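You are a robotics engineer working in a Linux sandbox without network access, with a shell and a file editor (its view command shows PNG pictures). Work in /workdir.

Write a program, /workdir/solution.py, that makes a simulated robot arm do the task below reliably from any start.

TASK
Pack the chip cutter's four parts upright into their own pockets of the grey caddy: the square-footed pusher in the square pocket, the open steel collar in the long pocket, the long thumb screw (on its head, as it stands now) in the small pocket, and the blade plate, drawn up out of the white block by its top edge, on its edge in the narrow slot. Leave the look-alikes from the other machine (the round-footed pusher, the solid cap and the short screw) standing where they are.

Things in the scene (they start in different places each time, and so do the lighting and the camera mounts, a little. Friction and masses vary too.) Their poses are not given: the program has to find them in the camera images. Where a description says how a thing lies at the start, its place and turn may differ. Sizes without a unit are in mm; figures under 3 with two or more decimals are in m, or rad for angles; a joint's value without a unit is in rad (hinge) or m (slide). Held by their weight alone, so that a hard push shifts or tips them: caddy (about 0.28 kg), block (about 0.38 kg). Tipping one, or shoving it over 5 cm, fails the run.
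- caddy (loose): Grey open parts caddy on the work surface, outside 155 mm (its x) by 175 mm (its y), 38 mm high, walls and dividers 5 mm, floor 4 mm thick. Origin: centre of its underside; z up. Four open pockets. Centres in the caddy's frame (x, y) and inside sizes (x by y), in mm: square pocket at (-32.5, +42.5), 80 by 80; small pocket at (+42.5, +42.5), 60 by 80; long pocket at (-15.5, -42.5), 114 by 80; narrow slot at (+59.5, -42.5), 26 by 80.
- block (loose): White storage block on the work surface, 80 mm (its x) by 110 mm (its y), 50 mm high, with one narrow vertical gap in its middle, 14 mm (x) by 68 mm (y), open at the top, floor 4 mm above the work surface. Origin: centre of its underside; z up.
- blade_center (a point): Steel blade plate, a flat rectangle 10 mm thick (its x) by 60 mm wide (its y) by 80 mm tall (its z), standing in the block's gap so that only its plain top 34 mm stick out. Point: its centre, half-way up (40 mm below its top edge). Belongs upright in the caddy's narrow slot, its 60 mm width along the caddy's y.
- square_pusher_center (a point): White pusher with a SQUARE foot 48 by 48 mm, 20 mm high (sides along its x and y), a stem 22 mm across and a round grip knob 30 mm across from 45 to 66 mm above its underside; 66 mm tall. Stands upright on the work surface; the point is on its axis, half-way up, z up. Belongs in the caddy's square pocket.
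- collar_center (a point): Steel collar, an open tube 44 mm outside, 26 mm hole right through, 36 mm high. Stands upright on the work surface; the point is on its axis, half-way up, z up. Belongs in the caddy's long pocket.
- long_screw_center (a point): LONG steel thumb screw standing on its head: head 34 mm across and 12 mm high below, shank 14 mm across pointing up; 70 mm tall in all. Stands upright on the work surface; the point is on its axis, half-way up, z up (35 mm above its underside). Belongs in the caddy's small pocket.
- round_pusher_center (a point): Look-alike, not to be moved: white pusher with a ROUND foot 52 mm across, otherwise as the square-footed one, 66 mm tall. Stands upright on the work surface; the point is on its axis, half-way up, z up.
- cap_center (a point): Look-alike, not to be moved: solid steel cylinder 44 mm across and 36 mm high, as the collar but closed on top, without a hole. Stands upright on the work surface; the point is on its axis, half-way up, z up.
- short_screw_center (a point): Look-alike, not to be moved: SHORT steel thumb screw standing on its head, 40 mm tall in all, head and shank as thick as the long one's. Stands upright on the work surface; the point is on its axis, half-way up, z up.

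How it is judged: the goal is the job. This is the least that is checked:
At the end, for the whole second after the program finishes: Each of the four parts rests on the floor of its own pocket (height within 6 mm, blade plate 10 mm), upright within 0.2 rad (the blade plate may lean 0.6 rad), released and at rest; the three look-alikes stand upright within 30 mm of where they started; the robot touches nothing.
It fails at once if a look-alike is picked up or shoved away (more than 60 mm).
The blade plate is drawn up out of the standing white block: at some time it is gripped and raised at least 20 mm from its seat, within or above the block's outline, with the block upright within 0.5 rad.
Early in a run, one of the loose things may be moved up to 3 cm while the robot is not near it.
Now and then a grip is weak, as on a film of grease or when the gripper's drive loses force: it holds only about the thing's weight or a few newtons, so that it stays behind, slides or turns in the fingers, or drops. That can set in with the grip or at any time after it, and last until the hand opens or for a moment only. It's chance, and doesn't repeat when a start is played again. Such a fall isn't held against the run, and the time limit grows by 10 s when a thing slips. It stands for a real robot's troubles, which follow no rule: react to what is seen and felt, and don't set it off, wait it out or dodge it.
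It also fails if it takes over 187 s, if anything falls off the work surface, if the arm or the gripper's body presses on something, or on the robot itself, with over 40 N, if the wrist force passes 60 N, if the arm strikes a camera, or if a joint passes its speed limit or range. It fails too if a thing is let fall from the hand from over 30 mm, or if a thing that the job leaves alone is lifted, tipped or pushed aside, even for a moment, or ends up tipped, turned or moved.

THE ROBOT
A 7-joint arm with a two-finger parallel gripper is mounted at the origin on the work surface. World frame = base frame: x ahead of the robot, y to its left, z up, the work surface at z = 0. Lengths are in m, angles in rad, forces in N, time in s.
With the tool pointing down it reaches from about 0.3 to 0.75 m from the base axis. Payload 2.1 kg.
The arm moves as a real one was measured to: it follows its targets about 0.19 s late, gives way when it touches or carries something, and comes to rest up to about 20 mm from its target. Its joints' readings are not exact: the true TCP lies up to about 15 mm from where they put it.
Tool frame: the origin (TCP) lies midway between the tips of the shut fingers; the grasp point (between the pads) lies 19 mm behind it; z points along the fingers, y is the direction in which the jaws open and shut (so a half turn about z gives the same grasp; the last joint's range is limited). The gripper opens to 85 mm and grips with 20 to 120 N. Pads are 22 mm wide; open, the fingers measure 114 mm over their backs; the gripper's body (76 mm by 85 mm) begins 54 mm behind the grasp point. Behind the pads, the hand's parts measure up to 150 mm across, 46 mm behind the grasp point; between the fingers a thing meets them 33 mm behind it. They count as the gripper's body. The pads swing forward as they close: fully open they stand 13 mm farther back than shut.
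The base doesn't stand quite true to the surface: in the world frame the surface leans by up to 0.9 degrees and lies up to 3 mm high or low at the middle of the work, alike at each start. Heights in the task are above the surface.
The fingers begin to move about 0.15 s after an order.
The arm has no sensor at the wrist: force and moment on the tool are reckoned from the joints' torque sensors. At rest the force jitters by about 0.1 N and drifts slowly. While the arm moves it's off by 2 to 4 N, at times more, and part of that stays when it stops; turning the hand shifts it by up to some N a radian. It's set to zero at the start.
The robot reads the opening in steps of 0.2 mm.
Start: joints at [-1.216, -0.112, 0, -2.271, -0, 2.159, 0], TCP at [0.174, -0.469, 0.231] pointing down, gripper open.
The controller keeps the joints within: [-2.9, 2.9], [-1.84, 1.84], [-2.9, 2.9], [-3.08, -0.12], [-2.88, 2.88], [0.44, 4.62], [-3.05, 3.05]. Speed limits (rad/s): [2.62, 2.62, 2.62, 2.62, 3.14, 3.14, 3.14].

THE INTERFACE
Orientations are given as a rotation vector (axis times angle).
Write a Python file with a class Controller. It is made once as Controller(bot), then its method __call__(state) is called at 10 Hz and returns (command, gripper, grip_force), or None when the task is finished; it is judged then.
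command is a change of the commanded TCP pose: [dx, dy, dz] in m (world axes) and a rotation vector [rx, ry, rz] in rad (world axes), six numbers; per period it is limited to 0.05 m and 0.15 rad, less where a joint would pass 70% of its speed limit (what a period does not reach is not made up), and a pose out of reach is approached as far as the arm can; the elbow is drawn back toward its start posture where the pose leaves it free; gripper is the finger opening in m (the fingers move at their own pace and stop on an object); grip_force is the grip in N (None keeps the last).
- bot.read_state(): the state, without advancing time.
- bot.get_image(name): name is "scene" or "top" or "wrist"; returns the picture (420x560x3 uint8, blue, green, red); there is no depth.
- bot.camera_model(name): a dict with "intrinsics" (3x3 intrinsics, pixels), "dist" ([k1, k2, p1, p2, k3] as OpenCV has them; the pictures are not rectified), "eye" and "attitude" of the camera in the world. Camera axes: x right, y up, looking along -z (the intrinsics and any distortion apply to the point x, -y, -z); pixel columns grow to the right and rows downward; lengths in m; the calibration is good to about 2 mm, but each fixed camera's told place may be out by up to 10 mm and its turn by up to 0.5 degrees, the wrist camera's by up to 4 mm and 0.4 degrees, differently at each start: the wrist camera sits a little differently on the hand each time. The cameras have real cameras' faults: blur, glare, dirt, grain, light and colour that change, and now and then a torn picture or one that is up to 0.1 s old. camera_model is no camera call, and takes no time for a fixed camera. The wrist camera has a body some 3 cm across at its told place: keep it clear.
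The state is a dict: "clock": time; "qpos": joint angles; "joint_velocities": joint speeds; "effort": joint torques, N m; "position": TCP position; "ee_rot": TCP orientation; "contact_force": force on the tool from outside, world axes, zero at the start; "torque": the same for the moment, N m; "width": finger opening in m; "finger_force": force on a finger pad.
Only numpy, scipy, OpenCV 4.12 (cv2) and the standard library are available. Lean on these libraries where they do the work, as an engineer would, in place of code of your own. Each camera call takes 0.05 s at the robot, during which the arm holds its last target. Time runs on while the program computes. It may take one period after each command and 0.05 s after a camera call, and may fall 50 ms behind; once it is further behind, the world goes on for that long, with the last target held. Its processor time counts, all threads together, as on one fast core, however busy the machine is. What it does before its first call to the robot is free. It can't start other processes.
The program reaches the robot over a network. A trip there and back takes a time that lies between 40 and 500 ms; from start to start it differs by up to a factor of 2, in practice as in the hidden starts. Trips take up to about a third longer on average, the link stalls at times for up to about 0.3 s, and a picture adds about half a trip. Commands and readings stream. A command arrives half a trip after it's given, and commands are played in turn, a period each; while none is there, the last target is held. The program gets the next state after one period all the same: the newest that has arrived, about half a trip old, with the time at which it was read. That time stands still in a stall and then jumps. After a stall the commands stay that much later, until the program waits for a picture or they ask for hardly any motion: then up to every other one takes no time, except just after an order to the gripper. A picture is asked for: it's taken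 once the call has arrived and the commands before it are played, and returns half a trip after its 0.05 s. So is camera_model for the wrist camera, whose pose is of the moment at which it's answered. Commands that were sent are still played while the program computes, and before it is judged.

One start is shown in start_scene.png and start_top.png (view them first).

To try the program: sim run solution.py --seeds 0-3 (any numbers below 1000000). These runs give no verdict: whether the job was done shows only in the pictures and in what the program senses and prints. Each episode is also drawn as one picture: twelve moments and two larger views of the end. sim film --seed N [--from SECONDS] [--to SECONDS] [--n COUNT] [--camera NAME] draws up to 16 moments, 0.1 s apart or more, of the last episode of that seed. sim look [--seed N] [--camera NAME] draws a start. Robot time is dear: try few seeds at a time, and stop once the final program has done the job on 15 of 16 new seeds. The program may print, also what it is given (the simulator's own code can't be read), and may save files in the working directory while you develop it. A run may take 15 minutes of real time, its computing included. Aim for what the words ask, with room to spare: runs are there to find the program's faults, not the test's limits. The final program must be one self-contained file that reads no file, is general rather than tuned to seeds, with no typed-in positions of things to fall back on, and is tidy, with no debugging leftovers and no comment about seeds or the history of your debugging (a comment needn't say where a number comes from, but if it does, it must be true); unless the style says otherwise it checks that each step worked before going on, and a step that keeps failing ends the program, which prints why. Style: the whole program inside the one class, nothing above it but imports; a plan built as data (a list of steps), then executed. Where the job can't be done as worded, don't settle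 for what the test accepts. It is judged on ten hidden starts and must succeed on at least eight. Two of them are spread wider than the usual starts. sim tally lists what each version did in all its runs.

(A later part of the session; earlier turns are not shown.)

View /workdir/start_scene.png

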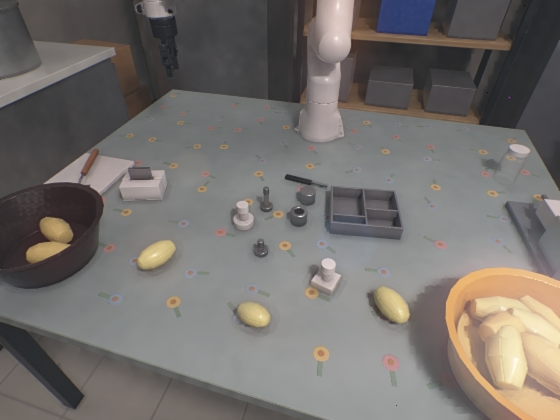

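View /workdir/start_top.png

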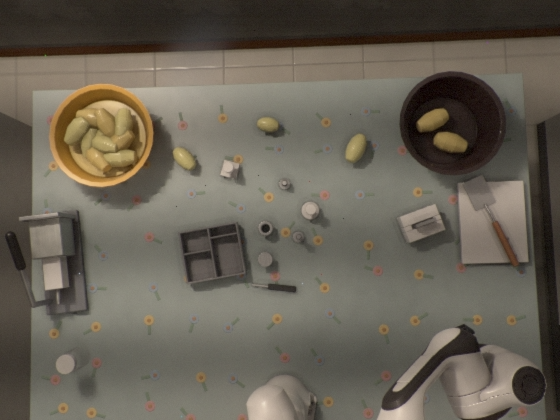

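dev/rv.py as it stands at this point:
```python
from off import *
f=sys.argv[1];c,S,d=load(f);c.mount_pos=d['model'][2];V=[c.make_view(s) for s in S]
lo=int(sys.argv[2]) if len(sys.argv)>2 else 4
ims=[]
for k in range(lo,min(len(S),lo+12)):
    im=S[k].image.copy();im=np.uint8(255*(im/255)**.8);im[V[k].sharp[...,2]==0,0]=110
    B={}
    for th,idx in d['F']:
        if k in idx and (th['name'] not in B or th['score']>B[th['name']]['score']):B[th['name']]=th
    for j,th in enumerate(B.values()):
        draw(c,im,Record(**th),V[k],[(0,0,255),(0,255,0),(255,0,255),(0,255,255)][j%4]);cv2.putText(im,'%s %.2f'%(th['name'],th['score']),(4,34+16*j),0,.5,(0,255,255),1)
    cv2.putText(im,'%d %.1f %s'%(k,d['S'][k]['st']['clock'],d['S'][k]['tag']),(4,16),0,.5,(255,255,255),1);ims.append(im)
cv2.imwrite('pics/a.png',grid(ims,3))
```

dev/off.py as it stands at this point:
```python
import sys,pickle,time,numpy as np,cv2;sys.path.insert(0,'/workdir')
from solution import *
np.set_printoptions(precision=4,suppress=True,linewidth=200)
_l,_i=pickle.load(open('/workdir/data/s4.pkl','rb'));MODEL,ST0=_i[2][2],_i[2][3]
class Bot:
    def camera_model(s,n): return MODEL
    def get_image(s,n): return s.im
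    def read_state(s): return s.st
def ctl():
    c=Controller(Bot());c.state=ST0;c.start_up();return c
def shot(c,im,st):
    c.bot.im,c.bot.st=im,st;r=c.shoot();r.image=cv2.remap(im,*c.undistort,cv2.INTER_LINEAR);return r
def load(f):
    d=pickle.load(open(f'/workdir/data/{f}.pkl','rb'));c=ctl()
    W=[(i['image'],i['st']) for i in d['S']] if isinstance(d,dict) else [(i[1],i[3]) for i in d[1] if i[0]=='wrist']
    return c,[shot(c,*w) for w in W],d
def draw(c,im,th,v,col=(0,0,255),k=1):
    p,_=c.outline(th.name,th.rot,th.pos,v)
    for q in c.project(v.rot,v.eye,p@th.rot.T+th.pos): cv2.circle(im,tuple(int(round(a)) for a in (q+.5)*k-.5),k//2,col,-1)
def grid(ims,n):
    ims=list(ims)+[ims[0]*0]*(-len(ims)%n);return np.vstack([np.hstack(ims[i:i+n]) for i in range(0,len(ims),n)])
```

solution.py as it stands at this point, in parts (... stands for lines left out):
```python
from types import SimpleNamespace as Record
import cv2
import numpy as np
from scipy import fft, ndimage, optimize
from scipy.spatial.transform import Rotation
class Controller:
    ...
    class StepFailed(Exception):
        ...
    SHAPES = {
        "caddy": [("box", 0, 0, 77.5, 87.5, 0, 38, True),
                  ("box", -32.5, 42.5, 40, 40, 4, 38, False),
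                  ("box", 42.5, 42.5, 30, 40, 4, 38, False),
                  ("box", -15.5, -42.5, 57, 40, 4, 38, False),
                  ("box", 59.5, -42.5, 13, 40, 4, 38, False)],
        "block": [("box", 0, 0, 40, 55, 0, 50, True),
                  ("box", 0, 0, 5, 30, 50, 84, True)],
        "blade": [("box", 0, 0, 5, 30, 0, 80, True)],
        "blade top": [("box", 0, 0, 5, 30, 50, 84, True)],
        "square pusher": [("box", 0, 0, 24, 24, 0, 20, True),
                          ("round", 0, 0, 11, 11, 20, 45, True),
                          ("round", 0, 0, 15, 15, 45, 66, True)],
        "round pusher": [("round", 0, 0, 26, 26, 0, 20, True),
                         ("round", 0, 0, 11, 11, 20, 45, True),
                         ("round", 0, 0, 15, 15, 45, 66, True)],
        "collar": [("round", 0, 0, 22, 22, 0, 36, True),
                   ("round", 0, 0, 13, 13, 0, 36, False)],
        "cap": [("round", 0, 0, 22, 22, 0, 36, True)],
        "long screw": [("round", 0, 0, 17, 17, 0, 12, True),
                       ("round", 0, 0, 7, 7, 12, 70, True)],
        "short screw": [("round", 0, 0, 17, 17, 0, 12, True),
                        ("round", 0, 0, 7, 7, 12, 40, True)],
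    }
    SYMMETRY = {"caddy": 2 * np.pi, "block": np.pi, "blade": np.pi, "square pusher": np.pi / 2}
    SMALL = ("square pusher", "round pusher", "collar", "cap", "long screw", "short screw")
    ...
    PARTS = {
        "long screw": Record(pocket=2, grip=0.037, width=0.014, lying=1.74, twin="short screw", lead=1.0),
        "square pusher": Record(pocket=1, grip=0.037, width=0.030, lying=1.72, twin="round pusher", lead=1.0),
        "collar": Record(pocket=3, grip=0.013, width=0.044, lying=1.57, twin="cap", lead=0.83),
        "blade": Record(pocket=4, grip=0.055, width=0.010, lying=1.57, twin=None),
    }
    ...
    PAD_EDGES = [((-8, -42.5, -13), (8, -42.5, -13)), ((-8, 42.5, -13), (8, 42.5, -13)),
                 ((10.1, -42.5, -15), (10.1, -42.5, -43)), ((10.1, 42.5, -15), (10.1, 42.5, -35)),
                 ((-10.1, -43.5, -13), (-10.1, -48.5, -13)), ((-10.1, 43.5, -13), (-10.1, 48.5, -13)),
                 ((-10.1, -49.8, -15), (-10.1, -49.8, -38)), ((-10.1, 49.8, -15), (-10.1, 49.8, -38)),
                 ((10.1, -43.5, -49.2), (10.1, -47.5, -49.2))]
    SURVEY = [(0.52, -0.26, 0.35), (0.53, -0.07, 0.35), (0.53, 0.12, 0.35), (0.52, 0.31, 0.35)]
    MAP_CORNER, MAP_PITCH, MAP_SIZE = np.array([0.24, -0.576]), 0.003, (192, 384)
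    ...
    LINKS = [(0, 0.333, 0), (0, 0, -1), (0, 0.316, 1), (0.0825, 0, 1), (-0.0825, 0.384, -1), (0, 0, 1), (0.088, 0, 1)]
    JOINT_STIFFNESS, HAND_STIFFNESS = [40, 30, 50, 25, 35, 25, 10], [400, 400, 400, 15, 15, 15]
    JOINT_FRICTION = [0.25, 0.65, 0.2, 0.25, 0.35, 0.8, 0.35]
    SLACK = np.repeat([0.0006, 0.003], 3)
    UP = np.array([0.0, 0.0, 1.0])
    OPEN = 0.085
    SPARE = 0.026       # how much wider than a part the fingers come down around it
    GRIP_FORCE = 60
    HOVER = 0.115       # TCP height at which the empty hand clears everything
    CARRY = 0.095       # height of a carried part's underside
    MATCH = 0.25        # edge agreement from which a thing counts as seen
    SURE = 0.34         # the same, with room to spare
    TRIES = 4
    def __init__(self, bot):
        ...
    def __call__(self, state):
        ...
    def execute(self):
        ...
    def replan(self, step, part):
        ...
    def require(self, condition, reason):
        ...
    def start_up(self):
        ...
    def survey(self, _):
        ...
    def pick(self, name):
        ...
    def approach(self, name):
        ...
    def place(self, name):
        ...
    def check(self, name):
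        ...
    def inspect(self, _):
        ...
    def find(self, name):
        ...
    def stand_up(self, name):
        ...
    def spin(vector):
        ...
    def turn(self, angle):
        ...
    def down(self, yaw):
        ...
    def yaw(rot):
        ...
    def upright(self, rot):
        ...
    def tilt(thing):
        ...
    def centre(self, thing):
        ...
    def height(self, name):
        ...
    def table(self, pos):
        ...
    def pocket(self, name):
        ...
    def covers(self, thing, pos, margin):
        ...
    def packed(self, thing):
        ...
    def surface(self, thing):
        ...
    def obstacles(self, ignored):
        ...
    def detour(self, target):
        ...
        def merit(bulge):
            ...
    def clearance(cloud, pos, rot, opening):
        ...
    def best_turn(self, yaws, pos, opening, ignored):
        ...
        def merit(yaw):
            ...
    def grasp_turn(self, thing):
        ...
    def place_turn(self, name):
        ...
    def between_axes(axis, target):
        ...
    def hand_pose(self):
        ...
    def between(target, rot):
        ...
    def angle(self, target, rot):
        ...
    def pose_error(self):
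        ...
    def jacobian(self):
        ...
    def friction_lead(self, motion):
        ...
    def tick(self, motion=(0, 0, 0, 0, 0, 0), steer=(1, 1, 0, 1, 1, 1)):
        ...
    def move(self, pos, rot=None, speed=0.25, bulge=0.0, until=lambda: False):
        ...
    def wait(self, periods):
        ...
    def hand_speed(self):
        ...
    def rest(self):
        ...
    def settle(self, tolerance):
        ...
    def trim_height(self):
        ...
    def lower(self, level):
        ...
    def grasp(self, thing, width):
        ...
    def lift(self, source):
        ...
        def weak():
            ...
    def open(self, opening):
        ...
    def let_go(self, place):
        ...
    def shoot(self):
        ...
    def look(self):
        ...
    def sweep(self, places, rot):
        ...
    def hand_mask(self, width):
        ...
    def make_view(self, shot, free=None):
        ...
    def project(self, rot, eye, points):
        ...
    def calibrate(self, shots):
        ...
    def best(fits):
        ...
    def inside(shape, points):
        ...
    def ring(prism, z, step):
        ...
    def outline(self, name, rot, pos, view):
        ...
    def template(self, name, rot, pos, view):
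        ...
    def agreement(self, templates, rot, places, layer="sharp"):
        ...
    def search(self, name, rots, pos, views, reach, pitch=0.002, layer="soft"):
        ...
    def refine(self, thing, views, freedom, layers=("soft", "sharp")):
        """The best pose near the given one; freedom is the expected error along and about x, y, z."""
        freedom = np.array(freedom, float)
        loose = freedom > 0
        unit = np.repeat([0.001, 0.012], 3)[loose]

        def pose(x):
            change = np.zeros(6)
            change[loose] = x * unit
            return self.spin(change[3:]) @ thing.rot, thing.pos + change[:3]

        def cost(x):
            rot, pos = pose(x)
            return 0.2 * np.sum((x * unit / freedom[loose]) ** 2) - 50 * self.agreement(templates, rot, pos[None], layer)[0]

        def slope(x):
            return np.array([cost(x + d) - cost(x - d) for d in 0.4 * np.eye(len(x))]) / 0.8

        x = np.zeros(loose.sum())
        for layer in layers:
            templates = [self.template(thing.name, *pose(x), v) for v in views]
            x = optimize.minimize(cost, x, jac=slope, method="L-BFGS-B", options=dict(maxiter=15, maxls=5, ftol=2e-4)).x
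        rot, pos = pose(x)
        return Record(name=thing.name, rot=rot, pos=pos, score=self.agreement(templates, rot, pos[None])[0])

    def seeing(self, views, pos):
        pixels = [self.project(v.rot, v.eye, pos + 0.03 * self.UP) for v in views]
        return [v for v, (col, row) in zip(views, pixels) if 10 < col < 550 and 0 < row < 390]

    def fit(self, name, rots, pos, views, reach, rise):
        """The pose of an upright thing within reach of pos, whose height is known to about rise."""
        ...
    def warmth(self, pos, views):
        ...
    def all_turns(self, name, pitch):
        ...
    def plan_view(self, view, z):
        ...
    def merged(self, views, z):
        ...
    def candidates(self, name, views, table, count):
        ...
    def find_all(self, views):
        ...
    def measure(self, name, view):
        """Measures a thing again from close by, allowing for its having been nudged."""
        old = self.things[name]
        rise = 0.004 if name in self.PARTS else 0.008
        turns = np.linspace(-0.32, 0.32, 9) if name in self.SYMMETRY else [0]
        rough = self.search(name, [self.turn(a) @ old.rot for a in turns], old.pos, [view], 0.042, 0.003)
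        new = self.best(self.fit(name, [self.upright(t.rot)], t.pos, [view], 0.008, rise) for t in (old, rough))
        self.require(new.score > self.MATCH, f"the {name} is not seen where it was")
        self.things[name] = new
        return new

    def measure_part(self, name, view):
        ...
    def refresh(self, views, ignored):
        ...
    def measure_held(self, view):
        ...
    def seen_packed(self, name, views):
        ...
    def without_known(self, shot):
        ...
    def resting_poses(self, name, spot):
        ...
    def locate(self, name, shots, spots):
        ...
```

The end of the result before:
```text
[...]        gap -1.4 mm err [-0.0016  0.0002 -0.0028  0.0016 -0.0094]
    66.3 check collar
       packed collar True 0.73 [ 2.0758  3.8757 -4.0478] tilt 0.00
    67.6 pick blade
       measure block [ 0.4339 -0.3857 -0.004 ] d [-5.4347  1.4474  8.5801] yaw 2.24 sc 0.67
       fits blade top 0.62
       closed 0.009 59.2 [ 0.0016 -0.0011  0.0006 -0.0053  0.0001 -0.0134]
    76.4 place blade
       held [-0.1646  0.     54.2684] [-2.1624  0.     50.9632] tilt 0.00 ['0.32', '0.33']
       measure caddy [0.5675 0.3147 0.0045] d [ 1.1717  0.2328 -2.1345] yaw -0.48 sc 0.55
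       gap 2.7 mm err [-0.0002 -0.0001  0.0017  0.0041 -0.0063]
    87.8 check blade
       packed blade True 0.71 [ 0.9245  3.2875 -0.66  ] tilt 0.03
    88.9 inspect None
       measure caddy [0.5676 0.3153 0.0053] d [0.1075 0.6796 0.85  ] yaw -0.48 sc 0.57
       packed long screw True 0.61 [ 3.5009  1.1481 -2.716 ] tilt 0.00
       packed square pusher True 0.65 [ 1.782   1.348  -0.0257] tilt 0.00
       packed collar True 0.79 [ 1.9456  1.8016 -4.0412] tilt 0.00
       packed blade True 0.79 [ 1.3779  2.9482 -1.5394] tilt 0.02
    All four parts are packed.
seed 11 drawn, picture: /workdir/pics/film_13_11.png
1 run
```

```bash
cd /workdir; python3 dev/rv.py r18 5
```

View /workdir/pics/a.png

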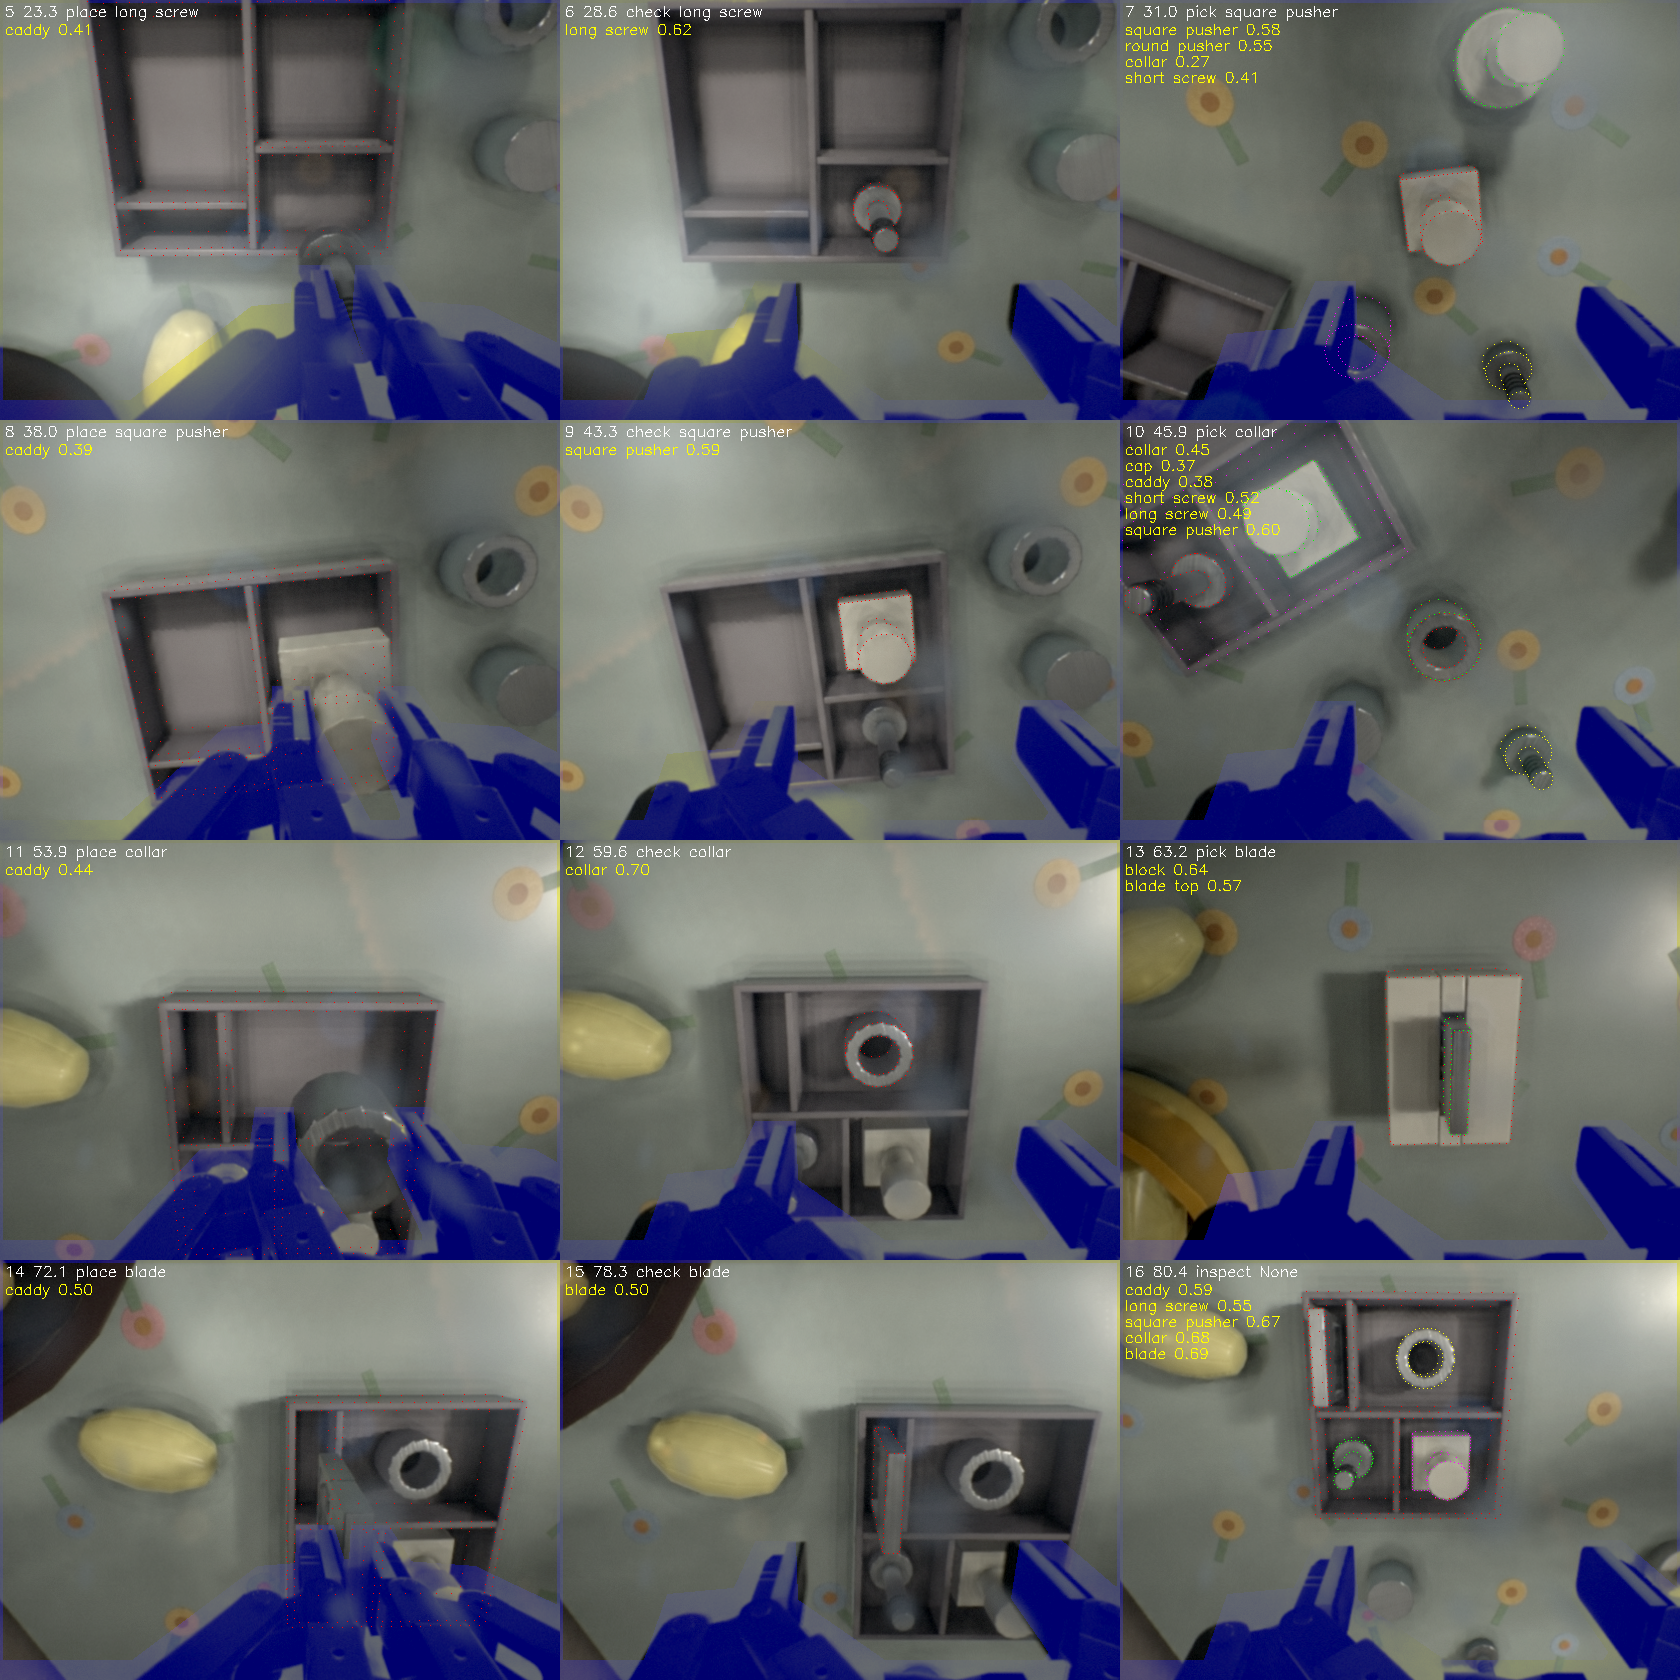

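```bash
cd /workdir; python3 - <<'E'
s=open('solution.py').read()
def rep(a,b,new):
    global s
    i=s.index(a);j=s.index(b,i) if b else len(s);s=s[:i]+new+s[j:]
rep('        unit = np.repeat([0.001, 0.012]','        def slope','''        unit = np.diag([0.001, 0.001, 0.001, 0.012, 0.012, 0.012])
        if len(views) == 1:
            unit[:3, 2] = 0.003 * self.ray(thing, views[0]) * loose[:3]

        def pose(x):
            change = unit[:, loose] @ x
            return self.spin(change[3:]) @ thing.rot, thing.pos + change[:3]

        def cost(x):
            rot, pos = pose(x)
            surprise = np.sum(((unit[:, loose] @ x)[loose] / freedom[loose]) ** 2)
            return 0.2 * surprise - 50 * self.agreement(templates, rot, pos[None], layer)[0]

''')
s=s.replace('''    def seeing(self''','''    def ray(self, thing, view):
        """The shift, per unit of z, that changes a thing's size in the view but not its place."""
        sight = thing.pos + thing.rot[:, 2] * (0.03 if thing.name != "pads" else -0.03) - view.eye
        return sight / sight[2]

    def seeing(self''')
rep('        rise = 0.004 if name in self.PARTS','        self.require(new.score','''        turns = np.linspace(-0.32, 0.32, 9) if name in self.SYMMETRY else [0]
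        rough = self.search(name, [self.turn(a) @ self.upright(old.rot) for a in turns], old.pos, [view], 0.042, 0.003)
        starts = [(self.upright(old.rot), old.pos)]
        starts += [(rough.rot, rough.pos + rise * self.ray(rough, view))
                   for rise in ((0, 0.005) if name in self.PARTS else (-0.007, 0, 0.007, 0.014))]
        new = self.best(self.fit(name, [self.turn(a) @ rot for a in np.array(turns)[3:6] / 2] or [rot], pos, [view], 0.008, 0.005)
                        for rot, pos in starts)
''')
open('solution.py','w').write(s)
E
cat > dev/t6.py <<'E'
from off import *
rng=np.random.default_rng(0)
for f in sys.argv[1:]:
    c,S,d=load(f);c.mount_pos=d['model'][2]
    for k in range(4,len(S)):
        tag=d['S'][k]['tag'];name='caddy' if tag[:4] in('plac','insp') else tag[5:] if tag[:4]=='pick' else None
        if name=='blade':name='block'
        if not name: continue
        ths=[th for th,idx in d['F'] if idx==[k] and th['name']==name]
        if not ths: continue
        th=max(ths,key=lambda t:t['score']);v=c.make_view(S[k]);o=[];t=time.process_time()
        for i in range(5):
            c.things={name:Record(name=name,rot=c.turn(rng.uniform(-.1,.1))@th['rot'],pos=np.r_[th['pos'][:2]+rng.uniform(-.02,.02,2),rng.uniform(-.012,.004) if name in('caddy','block') else rng.uniform(-.009,-.002)])}
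            r=c.measure(name,v);o.append(np.r_[r.pos*1e3,c.yaw(r.rot)*100,r.score*100])
        print(f,k,'%-14s'%name,np.mean(o,0).round(1),np.ptp(o,axis=0).round(1),'%.2fs'%((time.process_time()-t)/5))
E
OMP_NUM_THREADS=1 python3 dev/t6.py r18 r9 r11 r6
```

```text
r18 4 long screw     [438.1 -19.8   1.3   4.9  50. ] [0.2 0.4 0.9 6.4 1.5] 0.03s
r18 5 caddy          [ 628.8 -191.1   -0.2  -42.8   50.7] [0.  0.  0.1 0.  0. ] 0.23s
r18 7 square pusher  [539.4  26.5  -1.3  11.1  58.3] [0.1 0.  0.3 0.2 0. ] 0.07s
r18 8 caddy          [ 629.6 -191.9    0.5  -42.7   48.6] [0.1 0.2 0.5 0.1 0.1] 0.24s
r18 10 collar         [628.8 -31.    0.1  -4.2  44.6] [ 1.4  1.2  3.8 14.9  0.8] 0.03s
r18 11 caddy          [ 628.7 -194.     0.6  -42.7   47.8] [0.1 0.1 0.4 0.1 0.1] 0.24s
r18 13 block          [549.7 336.4   4.1  15.   64.2] [0.1 0.1 0.3 0.  0. ] 0.10s
r18 14 caddy          [ 628.1 -194.1   -2.   -42.1   50.2] [0.2 0.3 0.8 0.2 0.3] 0.22s
r18 16 caddy          [ 630.  -194.     1.7  -42.5   59.2] [0.  0.1 0.2 0.  0. ] 0.21s
r9 4 long screw     [ 442.2 -151.4   -3.9    0.7   52.9] [ 1.   0.1  2.6 17.1  3.4] 0.03s
r9 5 caddy          [ 527.4 -310.5   -1.    27.2   60.3] [0.1 0.  0.2 0.  0.1] 0.23s
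r9 7 square pusher  [523.9 116.4  -0.6  19.1  65.9] [0.1 0.  0.2 0.3 0.1] 0.07s
r9 8 caddy          [ 527.1 -311.2   -0.1   26.8   47.3] [0.1 0.1 0.4 0.  0.1] 0.24s
r9 10 collar         [470.9 -36.   -1.7   0.2  56.7] [ 0.5  0.2  1.5 14.1  1.3] 0.03s
r9 11 caddy          [ 527.2 -310.1   -0.8   27.1   58.8] [0.1 0.1 0.2 0.1 0.1] 0.23s
r9 13 block          [453.8 340.8   1.9  30.1  66.5] [0.  0.  0.3 0.  0.1] 0.10s
r9 14 caddy          [ 527.8 -310.7   -1.6   27.6   60.4] [0.  0.  0.1 0.  0. ] 0.20s
r9 16 caddy          [ 528.5 -311.    -0.7   27.2   60.7] [0.  0.  0.2 0.  0. ] 0.19s
r11 4 long screw     [571.1 147.7  -3.8  -1.3  46.7] [ 1.   1.   3.1 18.1  0.7] 0.03s
r11 5 caddy          [567.9 315.1   4.9 -47.7  57.4] [0.1 0.  0.2 0.1 0.1] 0.21s
r11 7 square pusher  [497.8 -76.6  -4.3  15.   66.2] [0.1 0.1 0.4 0.4 0.1] 0.08s
r11 8 caddy          [566.6 315.6   5.6 -47.7  55.7] [0.  0.  0.1 0.  0.1] 0.21s
r11 10 collar         [613.3 -13.1  -6.2   2.4  59.7] [ 0.3  1.1  1.8 13.6  1.5] 0.03s
r11 11 caddy          [566.4 314.5   6.4 -47.5  57.3] [0.2 0.2 0.2 0.1 0.1] 0.24s
r11 13 block          [ 433.9 -385.7   -4.1  224.3   66.9] [0.  0.1 0.3 0.1 0. ] 0.11s
r11 14 caddy          [567.4 314.7   4.3 -47.7  54.9] [0.1 0.1 0.4 0.1 0.2] 0.23s
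r11 16 caddy          [567.6 315.3   5.7 -47.9  56.7] [0.1 0.1 0.3 0.  0. ] 0.21s
r6 4 long screw     [546.5  81.5  -4.3   3.3  50.9] [ 0.3  0.1  0.7 11.2  0.3] 0.02s
r6 5 caddy          [593.1 318.2   5.1 -13.   55.1] [0.  0.1 0.2 0.  0.1] 0.22s
r6 7 square pusher  [581.3 -16.2  -2.6   3.   55.6] [0.1 0.1 0.4 0.4 1.1] 0.07s
r6 8 caddy          [593.5 318.8   5.6 -13.3  44.6] [0.2 0.1 0.2 0.1 0.2] 0.23s
r6 10 collar         [501.  -80.   -5.2   1.5  52.2] [ 0.7  0.3  1.6 17.8  0.3] 0.03s
r6 11 caddy          [594.  318.3   6.6 -13.2  46.5] [0.1 0.1 0.1 0.1 0.1] 0.23s
r6 13 block          [ 421.1 -352.7   -4.4  -41.9   59.8] [0.  0.1 0.2 0.  0. ] 0.10s
r6 14 caddy          [594.3 317.8   3.9 -13.3  46.5] [0.5 0.2 1.2 0.1 0.7] 0.22s
```

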